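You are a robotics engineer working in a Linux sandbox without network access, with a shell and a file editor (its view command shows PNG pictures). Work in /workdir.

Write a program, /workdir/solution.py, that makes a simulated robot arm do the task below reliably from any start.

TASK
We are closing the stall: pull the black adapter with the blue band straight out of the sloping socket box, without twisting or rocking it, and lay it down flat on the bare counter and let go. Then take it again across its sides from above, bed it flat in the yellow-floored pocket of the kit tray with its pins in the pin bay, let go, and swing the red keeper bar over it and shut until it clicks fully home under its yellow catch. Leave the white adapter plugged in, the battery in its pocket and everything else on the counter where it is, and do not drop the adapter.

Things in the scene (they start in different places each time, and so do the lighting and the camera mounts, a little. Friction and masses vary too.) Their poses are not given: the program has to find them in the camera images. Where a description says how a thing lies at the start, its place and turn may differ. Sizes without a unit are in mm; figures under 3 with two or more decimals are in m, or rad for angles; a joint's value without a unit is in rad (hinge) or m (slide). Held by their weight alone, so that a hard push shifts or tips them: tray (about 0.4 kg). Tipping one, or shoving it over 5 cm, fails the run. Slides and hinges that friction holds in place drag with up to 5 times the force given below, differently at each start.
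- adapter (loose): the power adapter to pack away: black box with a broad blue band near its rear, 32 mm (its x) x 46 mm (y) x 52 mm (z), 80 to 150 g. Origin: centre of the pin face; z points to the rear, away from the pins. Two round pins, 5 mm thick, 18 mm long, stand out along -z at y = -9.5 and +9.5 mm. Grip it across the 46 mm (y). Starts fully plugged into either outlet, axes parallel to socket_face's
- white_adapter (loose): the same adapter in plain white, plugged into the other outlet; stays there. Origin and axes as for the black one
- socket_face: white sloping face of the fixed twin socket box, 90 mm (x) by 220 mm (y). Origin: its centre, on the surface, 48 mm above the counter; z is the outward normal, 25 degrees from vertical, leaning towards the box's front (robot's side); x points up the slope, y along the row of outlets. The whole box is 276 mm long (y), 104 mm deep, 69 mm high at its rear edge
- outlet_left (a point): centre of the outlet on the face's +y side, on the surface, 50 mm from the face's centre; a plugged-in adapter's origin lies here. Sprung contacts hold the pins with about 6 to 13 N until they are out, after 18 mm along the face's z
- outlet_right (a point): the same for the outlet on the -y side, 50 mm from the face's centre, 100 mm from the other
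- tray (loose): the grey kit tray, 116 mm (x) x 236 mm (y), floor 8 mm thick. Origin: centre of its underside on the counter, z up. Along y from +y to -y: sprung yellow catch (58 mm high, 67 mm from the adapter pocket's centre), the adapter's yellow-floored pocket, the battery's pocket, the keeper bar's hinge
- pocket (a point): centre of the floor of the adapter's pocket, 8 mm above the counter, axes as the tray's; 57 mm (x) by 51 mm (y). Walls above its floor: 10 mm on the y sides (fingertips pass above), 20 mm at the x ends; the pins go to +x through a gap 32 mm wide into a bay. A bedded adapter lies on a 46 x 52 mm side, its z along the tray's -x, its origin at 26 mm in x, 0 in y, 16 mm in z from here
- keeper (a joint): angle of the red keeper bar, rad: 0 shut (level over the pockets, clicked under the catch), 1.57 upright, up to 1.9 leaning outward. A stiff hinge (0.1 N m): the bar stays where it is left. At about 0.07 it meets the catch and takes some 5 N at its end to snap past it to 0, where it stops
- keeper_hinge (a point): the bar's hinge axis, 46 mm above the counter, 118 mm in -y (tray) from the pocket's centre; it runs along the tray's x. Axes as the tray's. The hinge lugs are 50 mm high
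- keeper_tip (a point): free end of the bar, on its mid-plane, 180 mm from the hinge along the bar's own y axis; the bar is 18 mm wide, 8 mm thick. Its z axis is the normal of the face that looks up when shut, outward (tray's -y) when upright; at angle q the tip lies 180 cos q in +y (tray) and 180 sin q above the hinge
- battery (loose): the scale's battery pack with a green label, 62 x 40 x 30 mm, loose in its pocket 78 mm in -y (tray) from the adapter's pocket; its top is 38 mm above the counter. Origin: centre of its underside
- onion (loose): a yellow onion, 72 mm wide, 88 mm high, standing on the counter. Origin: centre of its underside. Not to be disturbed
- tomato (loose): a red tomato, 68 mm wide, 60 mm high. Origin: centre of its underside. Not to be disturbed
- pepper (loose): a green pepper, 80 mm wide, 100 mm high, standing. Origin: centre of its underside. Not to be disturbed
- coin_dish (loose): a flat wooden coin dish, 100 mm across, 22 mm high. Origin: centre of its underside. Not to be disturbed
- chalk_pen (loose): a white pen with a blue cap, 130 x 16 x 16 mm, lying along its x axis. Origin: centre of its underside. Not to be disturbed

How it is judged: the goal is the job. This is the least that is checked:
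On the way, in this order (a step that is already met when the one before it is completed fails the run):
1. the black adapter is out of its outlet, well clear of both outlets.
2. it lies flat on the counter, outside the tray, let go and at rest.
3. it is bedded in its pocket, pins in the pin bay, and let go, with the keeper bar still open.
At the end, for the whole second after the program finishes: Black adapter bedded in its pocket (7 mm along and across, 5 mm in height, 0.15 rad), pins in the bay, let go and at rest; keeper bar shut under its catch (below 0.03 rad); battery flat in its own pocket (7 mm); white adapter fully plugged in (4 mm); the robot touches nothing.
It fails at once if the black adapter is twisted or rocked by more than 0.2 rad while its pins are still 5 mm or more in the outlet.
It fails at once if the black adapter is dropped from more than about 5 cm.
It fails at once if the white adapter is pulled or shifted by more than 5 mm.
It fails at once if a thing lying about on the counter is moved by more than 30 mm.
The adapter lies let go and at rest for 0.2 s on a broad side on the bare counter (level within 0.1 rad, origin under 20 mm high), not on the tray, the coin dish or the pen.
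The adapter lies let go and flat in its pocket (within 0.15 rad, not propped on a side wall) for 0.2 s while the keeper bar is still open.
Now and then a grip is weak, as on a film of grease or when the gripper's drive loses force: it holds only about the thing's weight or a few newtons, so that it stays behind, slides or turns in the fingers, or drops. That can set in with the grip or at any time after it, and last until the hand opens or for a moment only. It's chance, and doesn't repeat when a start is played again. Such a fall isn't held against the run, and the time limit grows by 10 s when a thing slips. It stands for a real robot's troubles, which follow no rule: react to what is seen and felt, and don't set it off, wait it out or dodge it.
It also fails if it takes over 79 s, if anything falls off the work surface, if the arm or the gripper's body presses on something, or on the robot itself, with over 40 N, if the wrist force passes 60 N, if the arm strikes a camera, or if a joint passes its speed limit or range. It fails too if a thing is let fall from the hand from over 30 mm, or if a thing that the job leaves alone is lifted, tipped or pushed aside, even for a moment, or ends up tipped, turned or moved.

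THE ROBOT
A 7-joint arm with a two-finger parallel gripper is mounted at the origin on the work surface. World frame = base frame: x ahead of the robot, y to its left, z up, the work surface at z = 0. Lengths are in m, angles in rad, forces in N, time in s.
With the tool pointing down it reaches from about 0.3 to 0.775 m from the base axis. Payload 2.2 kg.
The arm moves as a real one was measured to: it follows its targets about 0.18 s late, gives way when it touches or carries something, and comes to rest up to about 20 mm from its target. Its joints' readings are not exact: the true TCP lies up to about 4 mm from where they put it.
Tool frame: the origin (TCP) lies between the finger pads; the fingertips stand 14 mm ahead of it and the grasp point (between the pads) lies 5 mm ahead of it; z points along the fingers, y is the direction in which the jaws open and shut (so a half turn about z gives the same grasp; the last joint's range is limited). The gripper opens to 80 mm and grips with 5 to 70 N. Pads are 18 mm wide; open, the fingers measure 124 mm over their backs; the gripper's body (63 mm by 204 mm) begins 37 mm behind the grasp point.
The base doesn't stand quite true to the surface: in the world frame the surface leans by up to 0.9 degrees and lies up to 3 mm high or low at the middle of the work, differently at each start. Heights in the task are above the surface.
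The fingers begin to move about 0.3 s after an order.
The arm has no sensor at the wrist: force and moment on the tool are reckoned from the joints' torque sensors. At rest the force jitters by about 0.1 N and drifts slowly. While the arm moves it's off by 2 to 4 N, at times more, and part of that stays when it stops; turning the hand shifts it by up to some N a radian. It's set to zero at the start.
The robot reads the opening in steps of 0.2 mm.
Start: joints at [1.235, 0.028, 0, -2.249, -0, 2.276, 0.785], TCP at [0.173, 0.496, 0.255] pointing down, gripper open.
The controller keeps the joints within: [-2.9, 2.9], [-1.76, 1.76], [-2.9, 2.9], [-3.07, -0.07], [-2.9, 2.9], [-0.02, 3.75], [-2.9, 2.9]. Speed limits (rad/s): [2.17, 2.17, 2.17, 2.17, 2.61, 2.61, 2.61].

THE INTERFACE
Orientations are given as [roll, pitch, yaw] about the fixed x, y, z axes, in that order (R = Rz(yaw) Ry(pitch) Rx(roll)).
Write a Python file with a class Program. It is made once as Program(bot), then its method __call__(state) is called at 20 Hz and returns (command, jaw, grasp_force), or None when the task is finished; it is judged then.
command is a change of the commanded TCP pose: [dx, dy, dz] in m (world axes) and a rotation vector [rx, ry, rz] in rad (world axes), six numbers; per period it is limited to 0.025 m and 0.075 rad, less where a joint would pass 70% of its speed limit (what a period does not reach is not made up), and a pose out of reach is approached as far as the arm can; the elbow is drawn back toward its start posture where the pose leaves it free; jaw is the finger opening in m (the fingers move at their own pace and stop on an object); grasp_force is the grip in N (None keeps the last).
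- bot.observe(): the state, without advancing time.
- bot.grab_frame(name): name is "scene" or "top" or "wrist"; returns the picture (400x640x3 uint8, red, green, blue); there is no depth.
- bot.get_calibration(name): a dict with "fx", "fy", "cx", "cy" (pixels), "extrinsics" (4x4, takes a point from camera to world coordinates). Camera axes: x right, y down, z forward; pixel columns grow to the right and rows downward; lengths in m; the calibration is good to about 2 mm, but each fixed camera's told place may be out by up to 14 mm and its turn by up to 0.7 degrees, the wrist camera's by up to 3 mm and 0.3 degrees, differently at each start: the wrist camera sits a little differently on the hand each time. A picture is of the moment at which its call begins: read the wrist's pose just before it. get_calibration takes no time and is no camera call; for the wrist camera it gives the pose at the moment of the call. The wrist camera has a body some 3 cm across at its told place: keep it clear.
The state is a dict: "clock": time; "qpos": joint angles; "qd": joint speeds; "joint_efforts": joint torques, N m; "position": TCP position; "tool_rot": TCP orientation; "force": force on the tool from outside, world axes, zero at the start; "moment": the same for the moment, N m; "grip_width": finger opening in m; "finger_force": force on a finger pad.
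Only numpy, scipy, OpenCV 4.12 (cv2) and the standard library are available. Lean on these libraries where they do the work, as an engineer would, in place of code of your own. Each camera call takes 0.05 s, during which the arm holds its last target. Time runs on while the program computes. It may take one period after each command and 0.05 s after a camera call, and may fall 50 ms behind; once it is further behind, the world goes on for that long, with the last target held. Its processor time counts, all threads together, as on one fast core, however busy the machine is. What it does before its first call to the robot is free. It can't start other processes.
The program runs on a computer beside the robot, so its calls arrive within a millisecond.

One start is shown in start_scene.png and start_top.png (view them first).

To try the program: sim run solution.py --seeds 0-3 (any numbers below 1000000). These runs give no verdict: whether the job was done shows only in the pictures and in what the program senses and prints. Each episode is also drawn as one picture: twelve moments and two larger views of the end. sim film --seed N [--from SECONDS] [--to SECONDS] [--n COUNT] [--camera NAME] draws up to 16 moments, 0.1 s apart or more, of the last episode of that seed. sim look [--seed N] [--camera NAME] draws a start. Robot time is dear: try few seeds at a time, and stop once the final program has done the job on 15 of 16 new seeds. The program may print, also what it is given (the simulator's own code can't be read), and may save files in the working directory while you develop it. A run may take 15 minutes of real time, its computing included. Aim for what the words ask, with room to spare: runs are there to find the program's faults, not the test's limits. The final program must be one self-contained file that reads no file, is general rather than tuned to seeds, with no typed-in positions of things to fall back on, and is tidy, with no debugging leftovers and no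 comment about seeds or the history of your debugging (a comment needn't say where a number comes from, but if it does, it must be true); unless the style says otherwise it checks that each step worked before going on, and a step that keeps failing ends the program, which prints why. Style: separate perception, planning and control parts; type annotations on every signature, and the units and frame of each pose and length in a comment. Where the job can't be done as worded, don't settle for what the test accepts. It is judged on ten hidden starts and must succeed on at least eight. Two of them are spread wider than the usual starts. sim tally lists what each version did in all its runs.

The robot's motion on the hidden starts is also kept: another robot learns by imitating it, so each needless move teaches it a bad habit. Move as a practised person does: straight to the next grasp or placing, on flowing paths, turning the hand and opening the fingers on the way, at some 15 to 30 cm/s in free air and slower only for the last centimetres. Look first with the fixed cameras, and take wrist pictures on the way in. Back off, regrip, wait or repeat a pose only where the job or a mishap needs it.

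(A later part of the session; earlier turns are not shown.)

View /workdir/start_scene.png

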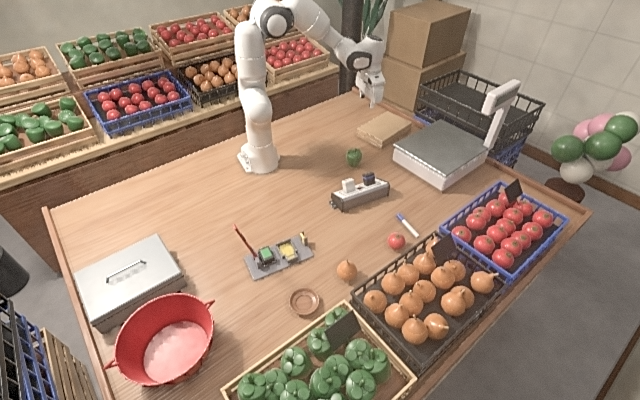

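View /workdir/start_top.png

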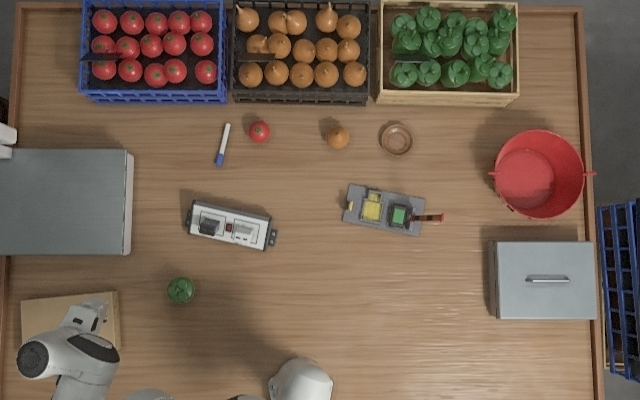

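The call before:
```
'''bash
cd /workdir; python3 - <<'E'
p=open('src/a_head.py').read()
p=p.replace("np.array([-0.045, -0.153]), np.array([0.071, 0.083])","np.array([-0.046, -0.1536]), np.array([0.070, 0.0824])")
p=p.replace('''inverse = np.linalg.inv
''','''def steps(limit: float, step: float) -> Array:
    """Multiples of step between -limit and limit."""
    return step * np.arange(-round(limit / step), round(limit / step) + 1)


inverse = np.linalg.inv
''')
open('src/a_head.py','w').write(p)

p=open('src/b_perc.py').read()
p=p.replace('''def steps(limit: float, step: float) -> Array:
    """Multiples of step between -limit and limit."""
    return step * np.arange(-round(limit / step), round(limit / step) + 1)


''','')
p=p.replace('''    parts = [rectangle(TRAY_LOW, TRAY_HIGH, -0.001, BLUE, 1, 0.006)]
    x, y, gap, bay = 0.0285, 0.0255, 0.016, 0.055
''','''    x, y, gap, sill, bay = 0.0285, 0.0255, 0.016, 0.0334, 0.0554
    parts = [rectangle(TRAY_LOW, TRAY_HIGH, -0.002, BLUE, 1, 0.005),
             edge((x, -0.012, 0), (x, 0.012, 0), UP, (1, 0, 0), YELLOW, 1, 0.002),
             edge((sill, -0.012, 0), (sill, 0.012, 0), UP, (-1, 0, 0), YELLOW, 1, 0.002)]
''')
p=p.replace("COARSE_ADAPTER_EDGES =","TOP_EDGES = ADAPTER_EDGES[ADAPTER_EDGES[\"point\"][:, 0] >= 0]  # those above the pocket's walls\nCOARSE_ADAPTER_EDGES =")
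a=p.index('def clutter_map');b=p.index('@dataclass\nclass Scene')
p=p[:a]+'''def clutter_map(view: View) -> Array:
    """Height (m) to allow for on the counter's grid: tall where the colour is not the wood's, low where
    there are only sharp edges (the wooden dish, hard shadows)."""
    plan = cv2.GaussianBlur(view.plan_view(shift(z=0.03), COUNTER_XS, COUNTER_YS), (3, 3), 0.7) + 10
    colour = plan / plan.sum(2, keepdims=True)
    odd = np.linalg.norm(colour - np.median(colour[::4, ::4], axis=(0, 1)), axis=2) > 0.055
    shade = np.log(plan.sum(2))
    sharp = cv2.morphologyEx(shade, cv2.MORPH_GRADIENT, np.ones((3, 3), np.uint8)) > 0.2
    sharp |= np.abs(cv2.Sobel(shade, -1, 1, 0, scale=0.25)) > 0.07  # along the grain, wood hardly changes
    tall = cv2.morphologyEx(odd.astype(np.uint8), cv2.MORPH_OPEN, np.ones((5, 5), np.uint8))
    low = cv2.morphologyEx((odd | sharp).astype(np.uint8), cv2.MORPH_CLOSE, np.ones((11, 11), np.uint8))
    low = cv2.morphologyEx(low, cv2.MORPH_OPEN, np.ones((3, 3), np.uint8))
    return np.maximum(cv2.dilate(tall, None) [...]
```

View /workdir/m4.png

View /workdir/m.png

```text
0 [ 0.41  0.27  0.13 -0.32 -0.44  0.  ] [ 0.41 -0.06  0.02  1.16  0.7   0.  ] 0.12 0.012
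1 [ 0.42  0.25  0.13  0.28 -0.44  0.  ] [ 0.51 -0.02  0.02  1.28  0.7   0.  ] 0.12 0.012
2 [ 0.47  0.29  0.13 -0.24 -0.44  0.  ] [0.41 0.09 0.02 1.52 0.7  0.  ] 0.12 0.007
3 [ 0.44  0.16  0.13  0.04 -0.44  0.  ] [ 0.41 -0.06  0.02  1.16  0.7   0.  ] 0.12 0.007
4 [ 0.58  0.1   0.13 -0.28 -0.44  0.  ] [0.39 0.01 0.02 1.34 0.7  0.  ] 0.12 0.012
5 [ 0.51  0.22  0.13 -0.12 -0.44  0.  ] [ 0.47 -0.07  0.02  1.16  0.7   0.  ] 0.17 0.009
6 [ 0.44  0.34  0.13 -0.08 -0.44  0.  ] [0.51 0.04 0.02 1.4  0.7  0.  ] 0.17 0.008
7 [ 0.53  0.13  0.13 -0.16 -0.44  0.  ] [ 0.47 -0.07  0.02  1.16  0.7   0.  ] 0.12 0.012
8 [ 0.47  0.27  0.13  0.16 -0.44  0.  ] [0.36 0.03 0.02 1.4  0.7  0.  ] 0.17 0.008
9 [ 0.57  0.22  0.13  0.16 -0.44  0.  ] [0.42 0.01 0.02 1.34 0.7  0.  ] 0.12 0.009
10 [ 0.51  0.21  0.13 -0.24 -0.44  0.  ] [0.35 0.07 0.02 1.52 0.7  0.  ] 0.12 0.008
11 [ 0.5   0.19  0.13 -0.28 -0.44  0.  ] [ 0.38 -0.06  0.02  1.16  0.7   0.  ] 0.17 0.009
12 [ 0.48  0.27  0.13 -0.2  -0.44  0.  ] [ 0.45 -0.04  0.02  1.22  0.7   0.  ] 0.12 0.012
13 [ 0.52  0.19  0.13 -0.12 -0.44  0.  ] [ 0.51 -0.02  0.02  1.28  0.7   0.  ] 0.12 0.011
14 [ 0.41  0.22  0.13  0.24 -0.44  0.  ] [ 0.36 -0.03  0.02  1.22  0.7   0.  ] 0.17 0.006
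15 [ 0.5   0.26  0.13 -0.28 -0.44  0.  ] [ 0.47 -0.07  0.02  1.16  0.7   0.  ] 0.17 0.012
seed 3: ran (28.63 s, 0.68 s of it while the program computed)
  peaks (forces smoothed over 0.04 s; joint_speed as a share of its limit): {'wrist_N': 24.62, 'joint_speed': 0.67}
  printed:
    12.8 s: the fingers have lost the adapter
    Done: the adapter is packed and the keeper bar is shut.
seed 3 drawn, picture: /workdir/pics/film_23_3.png
0.00 v0 keeper_angle 8ms 1.8599999999999957
0.00 == ['approach_socket']
2.38 v1 update_socket 15ms True sup 0.96 n 151 [466.  207.9  44.9] [ -1.4 -26.    1.7]
2.62 v2 update_socket 0ms True sup 1.00 n 153 [466.  208.7  44.3] [ -1.8 -26.1   2. ]
2.62 == ['unplug']
2.98 v3 update_socket 2ms True sup 0.95 n 121 [465.5 210.1  44.4] [ -1.7 -26.    2.1]
2.98 v3 plugged_adapter 4ms sup 0.93 n 119 [455.1 160.6  69.1] zaxis [-0.431  0.013  0.902]
5.38 v4 held_adapter 5ms sup 0.84 n 65 [-0.9  0.   9.9] zaxis [-0.766 -0.003 -0.642]
5.58 v5 held_adapter 6ms sup 0.87 n 67 [-1.4  0.1 10.6] zaxis [-0.774 -0.005 -0.633]
5.58 v5 choose_spot 8ms (array([ 0.41589072, -0.05860811,  1.16      ]), 0.11640548470738027)
5.58 == ['lay_down']
7.88 v6 held_adapter 6ms sup 0.96 n 75 [-0.9 -0.1  9.6] zaxis [-0.765 -0.006 -0.644]
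9.62 v6 choose_top_grasp 2ms (False, 0.0)
10.53 == ['take']
10.82 v7 resting_adapter 7ms sup 0.85 n 142 [419.9 -61.3  10.8] zaxis [-0.427 -0.904  0.021]
12.38 == ['bed']
12.78 == ['find_adapter']
14.47 v8 stray_adapter 428ms sup 0.82 n 138 [427.1 -63.6  10.4] zaxis [-0.449 -0.893  0.02 ]
14.47 v8 choose_top_grasp 3ms (False, 0.0)
15.43 == ['take']
15.73 v9 resting_adapter 10ms sup 0.88 n 142 [428.  -61.4  10.9] zaxis [-0.452 -0.892  0.019]
17.28 == ['bed']
18.68 v10 held_adapter 9ms sup 0.76 n 68 [ 1.7 -0.1 12.3] zaxis [-1.    -0.001  0.025]
18.68 v10 update_tray 7ms True sup 0.73 n 103 [ 557.4 -222.8    4.5] [-0.2 -0.  -9. ]
18.98 v11 held_adapter 7ms sup 0.73 n 66 [ 1.4 -0.1 12.3] zaxis [-1.    -0.002  0.002]
18.98 v11 update_tray 4ms True sup 0.80 n 98 [ 557.8 -221.7    4.8] [-0.5 -0.1 -9. ]
19.38 v12 held_adapter 7ms sup 0.73 n 66 [ 1.4 -0.1 12.3] zaxis [-1.    -0.003  0.002]
19.38 v12 update_tray 0ms True sup 0.81 n 83 [ 558.  -221.5    4.8] [-0.6 -0.  -8.9]
21.83 v13 resting_adapter 5ms sup 0.88 n 119 [ 558.7 -223.4   20.5] zaxis [-0.988  0.155  0.024]
21.83 == ['shut_keeper']
27.13 v14 keeper_angle 7ms 0.0
27.13 == []
8.12 lay_down/move/follow     [414.5 -51.5  79.8] e [0.5 6.4 2.9] [ 0.3  1.2 -0.2] trim [ 6.6 -6.4 -2. ] F [-1.2 -1.3 -0.4] w 45.6 50 qd 1.3
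8.28 y_down/touch_down/follow [412.9 -59.8  61.5] e [-0.7  2.8  2.1] [ 0.3  0.6 -0.9] trim [ 6.8 -8.2 -3.3] F [-0.  -1.1 -2.1] w 45.6 50 qd 0.8
8.43 y_down/touch_down/follow [411.4 -69.3  43.7] e [-2.2 -5.6 -2.7] [-0.2  0.3 -1.4] trim [ 7.8 -5.7 -2.1] F [-0.3 -2.9 -2.1] w 45.6 50 qd 0.4
8.57 y_down/touch_down/follow [412.1 -70.7  31.9] e [-1.6 -7.  -4.4] [-0.3  0.2 -1. ] trim [ 8.6 -2.4 -0.1] F [-0.4 -1.6 -3.3] w 45.6 50 qd 0.2
8.72 y_down/touch_down/follow [414.7 -65.5  26.8] e [ 0.9 -1.8 -2.2] [-0.   0.1 -0.3] trim [ 8.2 -1.6  1. ] F [-0.8 -1.2 -2.8] w 45.6 50 qd 0.1
8.88 y_down/touch_down/follow [416.3 -61.2  25.2] e [2.5 2.5 0.9] [ 0.3 -0.1  0.1] trim [ 7.1 -2.7  0.7] F [-1.  -1.1 -2.8] w 45.6 50 qd 0.1
9.03 y_down/touch_down/follow [415.8 -61.   23.5] e [2.1 2.7 2.9] [ 0.6 -0.2  0.1] trim [ 6.1 -4.  -0.6] F [-0.3 -0.2 -2.3] w 45.6 50 qd 0.1
9.18 y_down/touch_down/follow [414.3 -64.2  19.6] e [ 0.5 -0.5  2.8] [ 0.3 -0.3 -0.1] trim [ 5.9 -3.8 -1.9] F [-0.6  0.2 -1.9] w 45.6 50 qd 0.1
9.32 own/let_go/release/until [414.7 -65.4  18.6] e [ 0.9 -1.6  5.5] [ 0.3 -0.4 -0.3] trim [ 5.9 -3.8 -1.9] F [-2.9  0.8  4.2] w 45.6 50 qd 0.1
9.47 own/let_go/release/until [414.9 -65.5  18.7] e [ 0.9 -0.5  0.4] [ 0.4 -0.4 -0.4] trim [ 5.9 -3.8 -1.9] F [-2.6  0.6  1.5] w 45.6 50 qd 0.1
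9.62 lay_down/follow          [415.2 -65.9  18.7] e [ 1.2 -0.9  0.4] [ 0.2 -0.5 -0.6] trim [ 5.6 -3.6 -1.9] F [-1.8  0.4 -0.9] w 52.0 0 qd 0.1
9.78 lay_down/follow          [415.5 -66.2  18.7] e [ 1.5 -1.2  0.3] [ 0.1 -0.5 -0.6] trim [ 4.9 -3.  -2.1] F [-1.8  0.5 -0.8] w 66.3 0 qd 0.1
9.93 lay_down/follow          [415.5 -66.8  17.6] e [ 1.4 -1.8 -2. ] [-0.6 -0.5  0. ] trim [ 4.3 -2.3 -1.3] F [-1.7  0.2 -0.5] w 73.5 0 qd 0.3
10.07 lay_down/follow          [416.3 -70.6  19.3] e [ 2.  -6.1 -8.4] [-0.8 -0.   0.4] trim [3.5 0.1 2.3] F [-1.3  0.9 -2.7] w 74.0 0 qd 0.9
10.22 lay_down/follow          [417.6 -72.6  30.4] e [  2.9  -9.2 -10.2] [-0.6  0.9  0.2] trim [2.3 4.3 6.9] F [-0.6 -3.  -3.1] w 74.0 0 qd 1.6
10.38 lay_down/follow          [421.1 -65.1  46.1] e [ 5.9 -2.7 -3.7] [-0.3  0.6 -0.3] trim [-0.2  5.7  8.5] F [-0.9 -2.2 -3.6] w 74.0 0 qd 1.7
10.53 take/move/follow         [421.  -55.9  57. ] e [5.5 5.6 2.4] [ 0.1 -0.2 -0.3] trim [-2.7  3.3  7.4] F [-1.1 -0.6 -2. ] w 74.0 0 qd 1.5
10.68 take/move/follow         [417.  -54.1  61.4] e [1.1 6.8 3.4] [ 0.4 -0.4 -0.2] trim [-3.3  0.2  5.8] F [-0.  -0.5 -3.3] w 74.0 0 qd 1.4
10.82 take/move/follow         [413.5 -57.7  61.8] e [-2.6  2.6  1.6] [ 0.7 -0.2 -0.1] trim [-2.2 -1.   5.1] F [ 0.1  0.1 -2. ] w 74.0 0 qd 1.0
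11.03 take/move/follow         [412.4 -60.   60.7] e [-3.8 -0.   3.1] [ 0.6 -0.5  0.3] trim [-0.2 -0.9  3. ] F [ 0.6 -0.1 -0.9] w 74.0 0 qd 0.2
11.18 take/grip/arrive/until   [412.3 -61.   54.5] e [-4.3 -1.   8.3] [ 0.5 -1.   0.5] trim [ 1.4 -0.6 -0.7] F [ 0.  -0.6 -0.3] w 74.0 0 qd 0.2
11.32 take/grip/arrive/until   [412.5 -61.5  43.4] e [-5.1 -1.1  7.1] [-0.2 -0.7  0.4] trim [ 3.8  0.  -3.8] F [-0.5 -1.4 -2. ] w 74.0 0 qd 0.3
11.47 take/grip/arrive/until   [415.8 -60.3  31.8] e [-3.3  0.6  3.6] [-0.5 -0.3  0.7] trim [ 5.2 -0.3 -5.3] F [-1.6 -0.8 -2.9] w 74.0 0 qd 0.3
11.62 take/grip/close/until    [418.8 -60.3  24. ] e [-1.   0.9 -0.4] [-0.4  0.   0.7] trim [ 5.7 -0.7 -5.1] F [-1.7 -0.  -2.2] w 74.0 0 qd 0.1
11.78 take/grip/close/until    [420.3 -61.4  21.3] e [ 0.4 -0.2 -2.5] [-0.1  0.1  0.4] trim [ 5.5 -0.7 -4. ] F [-2.  -0.6 -2.2] w 74.0 0 qd 0.1
11.93 take/grip/close/until    [421.1 -62.3  21.4] e [ 1.2 -1.  -2.4] [-0.   0.1  0.1] trim [ 5.  -0.2 -3. ] F [-1.9 -0.1 -2.7] w 67.9 0 qd 0.1
12.07 take/grip/close/until    [421.2 -62.   21.3] e [ 1.3 -0.8 -2.5] [-0.   0.1 -0.1] trim [ 4.4  0.2 -1.9] F [-1.9 -0.5 -2.9] w 53.3 0 qd 0.1
12.22 take/move/follow         [421.4 -61.3  21.2] e [ 1.5 -0.  -2.6] [-0.   0.2 -0.1] trim [ 3.8  0.1 -0.8] F [-3.  -0.7  0.7] w 45.6 50 qd 0.1
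12.38 bed/follow               [421.6 -61.3  21.2] e [ 1.7 -0.1 -2.6] [-0.1  0.2 -0. ] trim [3.1 0.2 0.4] F [-1.3 -0.9 -1.7] w 45.9 12 qd 0.1
12.53 bed/follow               [422.3 -61.2  22. ] e [ 2.4  0.1 -3.4] [-0.1  0.1  0.1] trim [2.1 0.2 1.9] F [-2.4 -0.3 -4.6] w 45.9 6 qd 0.1
12.68 bed/follow               [426.3 -59.7  31.4] e [ 6.1  1.9 -5.2] [-0.1 -0.2 -0.2] trim [-0.4 -0.6  4.4] F [-1.4 -1.  -7.1] w 45.9 6 qd 0.4
12.82 ter/let_go/release/until [432.8 -63.2  59.3] e [10.3  1.1 -3.9] [ 0.  -0.3 -0.5] trim [-1.6 -1.   5.3] F [-1.4  0.4 -3.6] w 29.1 0 qd 0.7
12.97 ter/let_go/release/until [438.3 -67.8  84.1] e [ 8.  -6.6 36.1] [ 0.4 -1.3  0.3] trim [-1.6 -1.   5.3] F [ 0.9 -1.8 -1.3] w 3.2 0 qd 0.1
13.12 ter/let_go/release/until [432.4 -64.1  69.9] e [ 2.  -2.9 22. ] [ 0.3 -0.7  0.3] trim [-1.6 -1.   5.3] F [-0.4 -1.8 -1.2] w 2.7 0 qd 0.3
13.28 ter/let_go/release/until [427.8 -61.9  55.8] e [-2.6 -0.7  7.9] [-0.  -0.   0.7] trim [-1.6 -1.   5.3] F [-0.2 -1.8 -2.1] w 16.1 0 qd 0.1
13.43 ter/let_go/release/until [426.5 -62.   52.7] e [-3.8 -0.7  4.7] [-0.   0.2  0.6] trim [-1.6 -1.   5.3] F [ 0.4 -0.9 -1.8] w 31.1 0 qd 0.1
13.57 find_adapter/move/follow [426.5 -62.6  52.6] e [-3.8 -1.3  4.7] [0.1 0.1 0.5] trim [-0.7 -0.7  4.1] F [ 0.4 -0.4 -2.4] w 46.1 0 qd 0.1
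13.72 find_adapter/move/follow [426.7 -62.5  52.6] e [-3.7 -1.3  4.6] [0.2 0.  0.4] trim [ 1. -0.  2.] F [ 0.3 -0.5 -2.5] w 61.1 0 qd 0.0
13.88 find_adapter/follow      [428.  -61.3  53.1] e [-2.3 -0.1  3.6] [ 0.2 -0.1 -0.1] trim [2.1 0.  0.5] F [-0.4 -0.8 -3.2] w 72.9 0 qd 0.1
14.03 find_adapter/follow      [431.3 -60.   59. ] e [ 1.   1.3 -0.7] [ 0.  -0.5 -0.3] trim [ 1.7 -0.4  0.9] F [-0.9 -0.6 -4.4] w 74.0 0 qd 0.2
14.18 ind_adapter/arrive/until [433.9 -57.6  77.7] e [ 3.6  3.6 -4.6] [ 0.2 -0.1 -0.2] trim [ 0.2 -2.   3.1] F [-0.7  0.7 -4.8] w 74.0 0 qd 0.6
14.32 ind_adapter/arrive/until [436.1 -58.1 112.1] e [ 5.8  3.4 -2.7] [ 0.4  0.2 -0.2] trim [-2.3 -3.5  4.5] F [ 0.  -1.  -4.2] w 74.0 0 qd 0.8
14.47 find_adapter/follow      [435.2 -59.3 149. ] e [5.1 2.4 1.8] [ 0.5  0.2 -0. ] trim [-4.6 -4.6  3.5] F [-0.  -0.9 -2.3] w 74.0 0 qd 0.6
15.13 find_adapter/follow      [424.9 -61.9 166.1] e [-5.2 -0.2  2.3] [0.3 0.6 0.1] trim [-1.4 -4.3  2.5] F [-1.2 -1.  -2.1] w 74.0 0 qd 0.0
15.28 find_adapter/move/follow [423.5 -62.2 160.5] e [-6.4 -0.2 -0.2] [ 0.1  0.5 -0.2] trim [ 1.2 -4.3  2.5] F [-1.3 -0.6  0.4] w 74.0 0 qd 0.3
15.43 take/move/follow         [421.9 -62.7 138.2] e [-7.  -0.2 -0.1] [-0.3  0.2 -0.5] trim [ 4.3 -4.2  2.3] F [-0.  -2.8 -0.6] w 74.0 0 qd 0.7
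15.58 take/move/follow         [421.7 -63.4 105.6] e [-6.  -0.2 -0.4] [-0.7 -0.1 -0.5] trim [ 6.9 -4.1  2.5] F [-0.1 -1.1 -2. ] w 74.0 0 qd 0.7
15.73 take/move/follow         [422.9 -64.   78.7] e [-4.2 -0.4 -0.5] [-0.6 -0.4 -0.4] trim [ 8.9 -3.9  3. ] F [ 2.4 -1.1 -0.8] w 74.0 0 qd 0.5
15.93 take/move/follow         [428.3 -65.8  60.1] e [ 1.2 -2.2 -1.3] [-0.4 -0.3 -0.2] trim [ 8.4 -2.9  2.5] F [ 1.2 -1.9  1. ] w 74.0 0 qd 0.2
16.08 take/grip/arrive/until   [430.1 -65.4  51. ] e [ 3.  -1.9  4.7] [-0.2 -0.2 -0.1] trim [ 7.  -2.   0.4] F [ 1.  -2.4 -1.3] w 74.0 0 qd 0.2
16.23 take/grip/arrive/until   [429.8 -63.6  40.9] e [ 2.3 -0.9  4.5] [-0.1 -0.2 -0. ] trim [ 6.  -1.6 -1.5] F [ 0.3 -2.3  0.8] w 74.0 0 qd 0.2
16.38 take/grip/arrive/until   [429.1 -62.   31.1] e [ 1.2 -0.1  3. ] [-0.  -0.1  0.1] trim [ 5.5 -1.6 -2.8] F [-0.  -2.3  0. ] w 74.0 0 qd 0.2
16.53 take/grip/close/until    [428.7 -61.4  25.2] e [0.7 0.  0.8] [ 0.  -0.   0.2] trim [ 5.2 -1.6 -3.1] F [-0.6 -1.9 -0.2] w 74.0 0 qd 0.1
16.68 take/grip/close/until    [428.6 -61.6  23.6] e [ 0.5 -0.2 -0.3] [0.1 0.1 0.1] trim [ 5.  -1.6 -2.9] F [-1.  -1.6 -0.5] w 74.0 0 qd 0.0
16.83 take/grip/close/until    [428.5 -61.8  23.5] e [ 0.5 -0.3 -0.3] [0.1 0.1 0.1] trim [ 4.8 -1.4 -2.8] F [-1.3 -1.7 -0.5] w 67.9 0 qd 0.0
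16.98 take/grip/close/until    [428.5 -61.7  23.5] e [ 0.5 -0.3 -0.3] [0.1 0.1 0.1] trim [ 4.5 -1.3 -2.7] F [-1.3 -1.6 -0.5] w 53.3 0 qd 0.0
17.13 take/move/follow         [428.6 -61.5  23.5] e [ 0.6 -0.  -0.3] [0.1 0.1 0.1] trim [ 4.3 -1.3 -2.5] F [-1.1 -1.8 -0.6] w 45.6 50 qd 0.0
17.28 bed/follow               [428.6 -61.5  23.5] e [ 0.6 -0.  -0.3] [0.1 0.1 0.1] trim [ 4.  -1.2 -2.4] F [-1.1 -1.7 -0.8] w 45.6 50 qd 0.0
17.43 bed/follow               [428.7 -61.5  23.6] e [ 0.6 -0.1 -1.8] [0.1 0.  0.1] trim [ 3.8 -1.2 -1.6] F [-1.3 -1.4 -2. ] w 45.6 50 qd 0.0
17.58 bed/follow               [431.5 -61.6  29.8] e [ 3.2  0.2 -6.9] [ 0.1 -0.3  0.1] trim [ 2.6 -1.3  1.5] F [-0.7 -1.  -5.3] w 45.6 50 qd 0.3
17.73 bed/follow               [437.  -64.8  54.6] e [ 6.7 -0.6 -8.6] [ 0.3 -0.2 -0.5] trim [-0.2 -1.3  5.6] F [ 0.4  0.1 -5. ] w 45.6 50 qd 0.7
17.88 bed/follow               [446.2 -75.4  93. ] e [ 8.2 -1.9 -2. ] [ 0.5 -0.5 -0.7] trim [-3.5 -0.6  6.6] F [-0.6  1.  -4.4] w 45.6 50 qd 0.7
18.03 bed/follow               [462.5 -93.5 124.7] e [7.9 0.3 8.8] [ 0.5 -1.2 -0.3] trim [-7.  -0.7  2.5] F [-1.5 -1.5 -2.5] w 45.6 50 qd 0.7
18.18 bed/follow               [ 478.2 -119.2  136.3] e [ 0.9  2.1 13.5] [ 0.1 -1.2  0.2] trim [-7.6 -1.7 -3.5] F [ 0.9 -2.4 -2. ] w 45.6 50 qd 0.7
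18.33 bed/follow               [ 496.2 -150.4  134.8] e [-5.   0.2 11.5] [-0.4 -0.7  0.5] trim [-5.3 -1.9 -8.6] F [ 1.2 -1.7 -1.6] w 45.6 50 qd 0.7
18.48 bed/move/follow          [ 518.6 -180.7  126.3] e [-6.3 -1.3  4. ] [-0.3 -0.2  0.4] trim [ -2.6  -1.2 -10.5] F [-0.1 -2.7 -3.5] w 45.6 50 qd 0.8
18.63 bed/move/follow          [ 538.6 -203.9  114.5] e [-6.  -0.6 -4.7] [0.1 0.4 0.4] trim [-0.2 -0.7 -8.6] F [ 0.9 -1.7 -2.9] w 45.6 50 qd 0.8
18.83 bed/move/follow          [ 552.2 -216.8   97.6] e [ -5.9   3.3 -12.7] [0.4 0.9 1.3] trim [ 2.4 -1.8 -2.5] F [ 1.2 -1.6 -2.3] w 45.6 50 qd 0.6
18.98 bed/move/follow          [ 555.1 -219.6   87.7] e [ -5.3   4.6 -10.9] [0.6 1.3 1. ] trim [ 4.5 -3.7  2.4] F [-0.4 -2.2 -2.8] w 45.6 50 qd 0.3
19.18 bed/arrive/until         [ 556.6 -222.7   80.1] e [-3.   2.1 -5.9] [ 0.5  1.1 -0.1] trim [ 5.8 -4.6  4.3] F [-0.  -3.2 -2.1] w 45.6 50 qd 0.2
19.33 bed/arrive/until         [ 555.8 -223.    73.3] e [-1.5 -0.1  1.6] [ 0.3  0.2 -0.4] trim [ 6.4 -4.5  3.5] F [-0.1 -3.5 -0.2] w 45.6 50 qd 0.1
19.53 bed/move/follow          [ 556.6 -221.4   62.1] e [0.2 0.  0.6] [ 0.3  0.1 -0.4] trim [ 6.4 -4.5  3.2] F [-0.5 -4.4 -1.7] w 45.6 50 qd 0.1
19.68 bed/move/follow          [ 557.  -220.2   57.1] e [ 0.6  1.  -1.8] [ 0.4  0.1 -0.3] trim [ 6.1 -4.9  4.1] F [ 0.3 -4.2 -1.6] w 45.6 50 qd 0.1
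19.83 bed/move/follow          [ 556.9 -220.1   55.1] e [ 0.3  1.  -1.9] [ 0.4  0.1 -0.2] trim [ 6.  -5.4  5. ] F [ 0.4 -3.5 -1.2] w 45.6 50 qd 0.1
19.98 bed/touch_down/follow    [ 556.6 -221.2   52.9] e [ 0.  -0.3  0.1] [0.2 0.  0. ] trim [ 6.  -5.3  4.9] F [ 0.7 -2.1 -0.4] w 45.6 50 qd 0.1
20.13 bed/touch_down/follow    [ 556.7 -221.5   48.7] e [ 0.  -0.5  1.6] [ 0.1 -0.1  0.1] trim [ 6.  -5.   4.2] F [-0.  -2.9 -1.1] w 45.6 50 qd 0.1
20.28 bed/touch_down/follow    [ 556.7 -221.    43.9] e [0.1 0.1 2.2] [-0.  -0.3 -0. ] trim [ 5.9 -5.1  3.3] F [-0.9 -3.5 -1.4] w 45.6 50 qd 0.1
20.43 bed/touch_down/follow    [ 556.6 -221.    39.6] e [-0.   0.   2.2] [-0.  -0.3 -0.1] trim [ 5.9 -5.1  2.4] F [-1.4 -2.4 -1.6] w 45.6 50 qd 0.1
20.58 bed/touch_down/until     [ 556.3 -221.9   35.4] e [-0.4 -0.7  1.8] [-0.  -0.2 -0.1] trim [ 6.1 -4.8  1.6] F [-0.4 -2.4 -2. ] w 45.6 50 qd 0.1
20.73 bed/let_go/release/until [ 557.  -222.3   33.3] e [ 0.4 -1.2  3.4] [ 0.  -0.2 -0.1] trim [ 6.2 -4.4  1. ] F [-2.7 -2.3  3.3] w 45.6 50 qd 0.0
20.88 bed/let_go/release/until [ 557.7 -222.5   33.4] e [ 1.1 -1.4  7.2] [-0.  -0.3 -0. ] trim [ 6.2 -4.4  1. ] F [-1.5 -1.7 -1.6] w 45.6 50 qd 0.1
21.03 bed/let_go/release/until [ 557.9 -222.5   33.5] e [ 0.9 -0.2  0.2] [-0.1 -0.2  0. ] trim [ 6.2 -4.4  1. ] F [-1.5 -1.7 -1. ] w 45.6 50 qd 0.0
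21.18 bed/move/follow          [ 558.3 -223.5   33.9] e [ 1.3 -1.2  0.6] [-0.2 -0.3  0. ] trim [ 5.6 -4.   0.8] F [-1.3 -2.3 -1.4] w 55.8 0 qd 0.0
21.33 bed/move/follow          [ 558.2 -224.5   34. ] e [ 1.3 -2.2  0.7] [-0.2 -0.3  0. ] trim [ 5.1 -3.   0.5] F [-1.2 -2.4 -1.3] w 57.9 0 qd 0.0
21.48 bed/move/follow          [ 558.3 -224.1   33.9] e [ 1.3 -1.8 -1. ] [-0.2 -0.3 -0. ] trim [ 4.5 -2.3  0.9] F [-1.1 -2.8 -1.3] w 57.9 0 qd 0.0
21.63 bed/move/follow          [ 559.4 -222.5   36.3] e [ 2.5 -0.2 -4.8] [-0.2 -0.2  0.1] trim [ 3.5 -2.1  3. ] F [-1.3 -3.6 -2.8] w 58.1 0 qd 0.1
21.78 bed/move/follow          [ 562.3 -221.2   50.9] e [ 5.2  0.3 -4.5] [-0.1 -0.2  0.1] trim [ 1.4 -2.3  5.3] F [-0.3 -2.8 -3. ] w 58.1 0 qd 0.3
21.98 shut_keeper/follow       [ 567.4 -220.6   95.7] e [ 9.4 -3.1  1.3] [-0.  -0.2  0.3] trim [-2.9 -1.2  4.1] F [ 0.4 -2.6 -3.8] w 58.1 0 qd 0.5
22.13 shut_keeper/follow       [ 567.5 -218.4  136.6] e [ 8.6 -5.2  4.9] [ 0.2 -0.1  0.2] trim [-6.6  0.9  1.3] F [ 0.  -4.3 -3.2] w 58.1 0 qd 0.6
22.28 shut_keeper/follow       [ 564.3 -216.3  175.5] e [ 4.9 -4.5  7.7] [ 0.2 -0.2  0.1] trim [-8.9  2.8 -2.1] F [ 1.1 -1.3 -2.1] w 51.8 0 qd 0.5
22.43 shut_keeper/follow       [ 559.1 -222.5  204.1] e [ 1.4 -0.3  6.2] [-0.1 -0.4 -0.1] trim [-9.5  2.7 -5. ] F [-0.2  0.1 -1.6] w 37.2 0 qd 0.3
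22.58 shut_keeper/follow       [ 550.2 -245.8  219.5] e [-3.2  3.8  2.1] [-0.4 -0.5 -0.5] trim [-8.2  0.9 -6.1] F [-0.3 -1.1 -2.1] w 22.2 0 qd 0.4
22.73 shut_keeper/follow       [ 539.7 -281.5  230.1] e [-8.2  3.6 -1.2] [-0.5 -0.1 -0.5] trim [-4.8 -0.8 -5.5] F [ 0.6 -1.5 -1.7] w 7.3 0 qd 0.4
22.88 shut_keeper/follow       [ 532.2 -320.9  243. ] e [-9.9  0.7 -0.6] [-0.6  0.2 -0.4] trim [-0.4 -1.1 -5.3] F [ 0.7 -1.3 -1.9] w 0.5 0 qd 0.5
23.03 shut_keeper/move/follow  [ 528.8 -358.9  251.5] e [-7.4 -0.1  0.6] [-0.6  0.3 -0.2] trim [ 2.9 -1.  -5.7] F [ 2.1 -2.8 -0.8] w 0.5 0 qd 0.6
23.18 shut_keeper/move/follow  [ 526.6 -391.9  247.5] e [-4.   2.5 -2.4] [-0.3  0.5  0. ] trim [ 4.6 -1.7 -5.1] F [ 0.5 -1.1 -0.4] w 0.5 0 qd 0.4
23.33 shut_keeper/follow       [ 523.5 -412.4  227.1] e [-3.6  4.5 -7.9] [0.4 1.  0.1] trim [ 6.1 -3.3 -1.9] F [ 1.8 -4.1 -0.5] w 0.5 0 qd 0.4
23.48 shut_keeper/follow       [ 524.2 -415.6  204.9] e [ -2.7   3.1 -12. ] [0.7 1.4 0. ] trim [ 7.5 -4.5  3.6] F [ 0.1 -3.3 -3.4] w 0.5 0 qd 0.2
23.63 shut_keeper/follow       [ 532.2 -409.3  203.4] e [ 3.6 -1.8 -8.9] [0.6 0.7 0.6] trim [ 6.  -4.   7.8] F [-0.6 -5.1 -4.2] w 0.5 1 qd 0.1
23.78 shut_keeper/follow       [ 538.2 -398.1  212.2] e [ 6.9 -7.6 -3.3] [0.6 0.1 0.4] trim [ 3.  -0.4  9.2] F [-1.7 -5.4 -2.7] w 0.5 1 qd 0.2
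23.93 shut_keeper/follow       [ 541.5 -375.5  217.6] e [ 6.8 -6.6  0. ] [ 0.7 -0.2  0.1] trim [0.  2.6 9. ] F [-0.3 -5.4 -1.2] w 0.5 1 qd 0.4
24.08 shut_keeper/follow       [ 544.8 -347.7  218.6] e [ 6.4 -2.3  1.9] [ 0.4 -0.4  0. ] trim [-2.7  3.6  8.2] F [ 1.7 -5.6 -0.7] w 0.5 1 qd 0.4
24.23 shut_keeper/follow       [ 547.4 -320.3  215. ] e [5.4 1.9 2.6] [ 0.1 -0.4  0.1] trim [-5.1  2.8  7. ] F [-0.4 -4.7  0.4] w 0.5 1 qd 0.4
24.38 shut_keeper/follow       [ 547.8 -296.8  206.2] e [2.3 3.2 1.7] [-0.  -0.3  0.1] trim [-6.2  1.3  6.2] F [ 0.1 -3.2  1.4] w 0.5 1 qd 0.3
24.53 shut_keeper/follow       [ 547.6 -277.   193.3] e [-1.2  2.3  0.1] [ 0.  -0.1  0. ] trim [-5.7  0.3  6.1] F [ 1.4 -5.5  0.4] w 0.5 1 qd 0.3
24.68 shut_keeper/follow       [ 546.8 -258.3  178.8] e [-4.9  2.2 -0.1] [0.1 0.1 0. ] trim [-3.6 -0.7  6.1] F [ 0.9 -4.   0.8] w 0.5 1 qd 0.3
24.83 shut_keeper/follow       [ 548.3 -241.5  163. ] e [-6.   2.6  1.1] [0.1 0.1 0. ] trim [-1.  -1.8  5.6] F [-0.2 -3.8 -0.1] w 0.5 1 qd 0.3
24.98 keeper/touch_down/follow [ 550.8 -226.9  144.2] e [-5.7  3.3  1.6] [0.1 0.3 0.1] trim [ 0.7 -2.8  5.1] F [-0.9 -1.4  0.3] w 0.5 1 qd 0.3
25.13 keeper/touch_down/follow [ 553.6 -216.3  122.4] e [-4.8  2.5  0.7] [0.1 0.3 0.1] trim [ 0.7 -2.8  5.1] F [-1.4 -0.7  1.1] w 0.5 1 qd 0.3
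25.28 keeper/touch_down/follow [ 555.6 -209.1  100.7] e [-4.   1.6 -0. ] [0.  0.3 0.1] trim [ 0.7 -2.8  5.1] F [-0.2 -0.9  0.2] w 0.5 1 qd 0.3
25.43 keeper/touch_down/follow [ 556.4 -205.1   85.3] e [-3.9  1.4  0.2] [-0.   0.2  0.2] trim [ 0.7 -2.8  5.1] F [-0.7 -2.4  0. ] w 0.5 1 qd 0.2
25.58 keeper/touch_down/follow [ 556.6 -203.7   78.2] e [-3.9  1.4  1.7] [-0.1  0.1  0.2] trim [ 0.7 -2.8  5.1] F [-0.4 -1.9 -0.3] w 0.5 1 qd 0.1
25.73 keeper/touch_down/follow [ 556.7 -203.2   74.7] e [-3.9  1.4  4.2] [-0.1  0.   0.3] trim [ 0.7 -2.8  5.1] F [-0.8 -2.3  1. ] w 0.5 1 qd 0.1
25.88 keeper/touch_down/follow [ 556.8 -202.7   70.6] e [-3.9  1.4  6.1] [-0.1 -0.1  0.3] trim [ 0.7 -2.8  5.1] F [-0.7 -2.2  3. ] w 0.5 2 qd 0.1
26.03 keeper/touch_down/follow [ 557.  -202.6   70. ] e [-3.8  1.1 11.4] [-0.2 -0.2  0.3] trim [ 0.7 -2.8  5.1] F [-3.4 -1.8  6.4] w 0.5 3 qd 0.0
26.18 keeper/touch_down/follow [ 557.  -202.6   69.8] e [-3.8  1.  17.2] [-0.2 -0.2  0.3] trim [ 0.7 -2.8  5.1] F [-4.3 -0.9  9.1] w 0.5 5 qd 0.0
26.33 _keeper/touch_down/until [ 556.9 -202.3   66.6] e [-3.8  1.3 20. ] [-0.2 -0.2  0.3] trim [ 0.7 -2.8  5.1] F [-2.4 -1.   4.8] w 0.5 2 qd 0.1
26.48 shut_keeper/move/follow  [ 557.9 -202.1   60.6] e [-2.9  1.6 20. ] [-0.3 -0.7  0.3] trim [ 0.7 -2.8  5.1] F [-0.7 -1.5  4.4] w 0.5 1 qd 0.0
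26.63 shut_keeper/move/follow  [ 558.5 -202.2   61.1] e [ 1.5 -0.3  1.4] [-0.4 -0.7  0.3] trim [ 0.7 -2.8  5.1] F [ 0.1 -2.2 -2. ] w 0.5 0 qd 0.0
26.78 shut_keeper/move/follow  [ 559.1 -202.5   63.4] e [ 1.9 -0.4  0.1] [-0.4 -0.8  0.3] trim [ 0.7 -2.8  5.1] F [-0.2 -2.6 -3.6] w 0.5 0 qd 0.1
26.93 shut_keeper/arrive/until [ 560.8 -203.    76.5] e [ 2.7 -0.6 -0.7] [-0.4 -0.9  0.2] trim [ 0.7 -2.8  5.1] F [ 0.8 -3.3 -3.4] w 0.5 0 qd 0.3
27.08 shut_keeper/arrive/until [ 562.2 -203.5   99.1] e [ 2.8 -0.5  0.5] [-0.4 -0.8  0.2] trim [ 0.7 -2.8  5.1] F [ 0.2 -3.3 -2.6] w 0.5 0 qd 0.3
```

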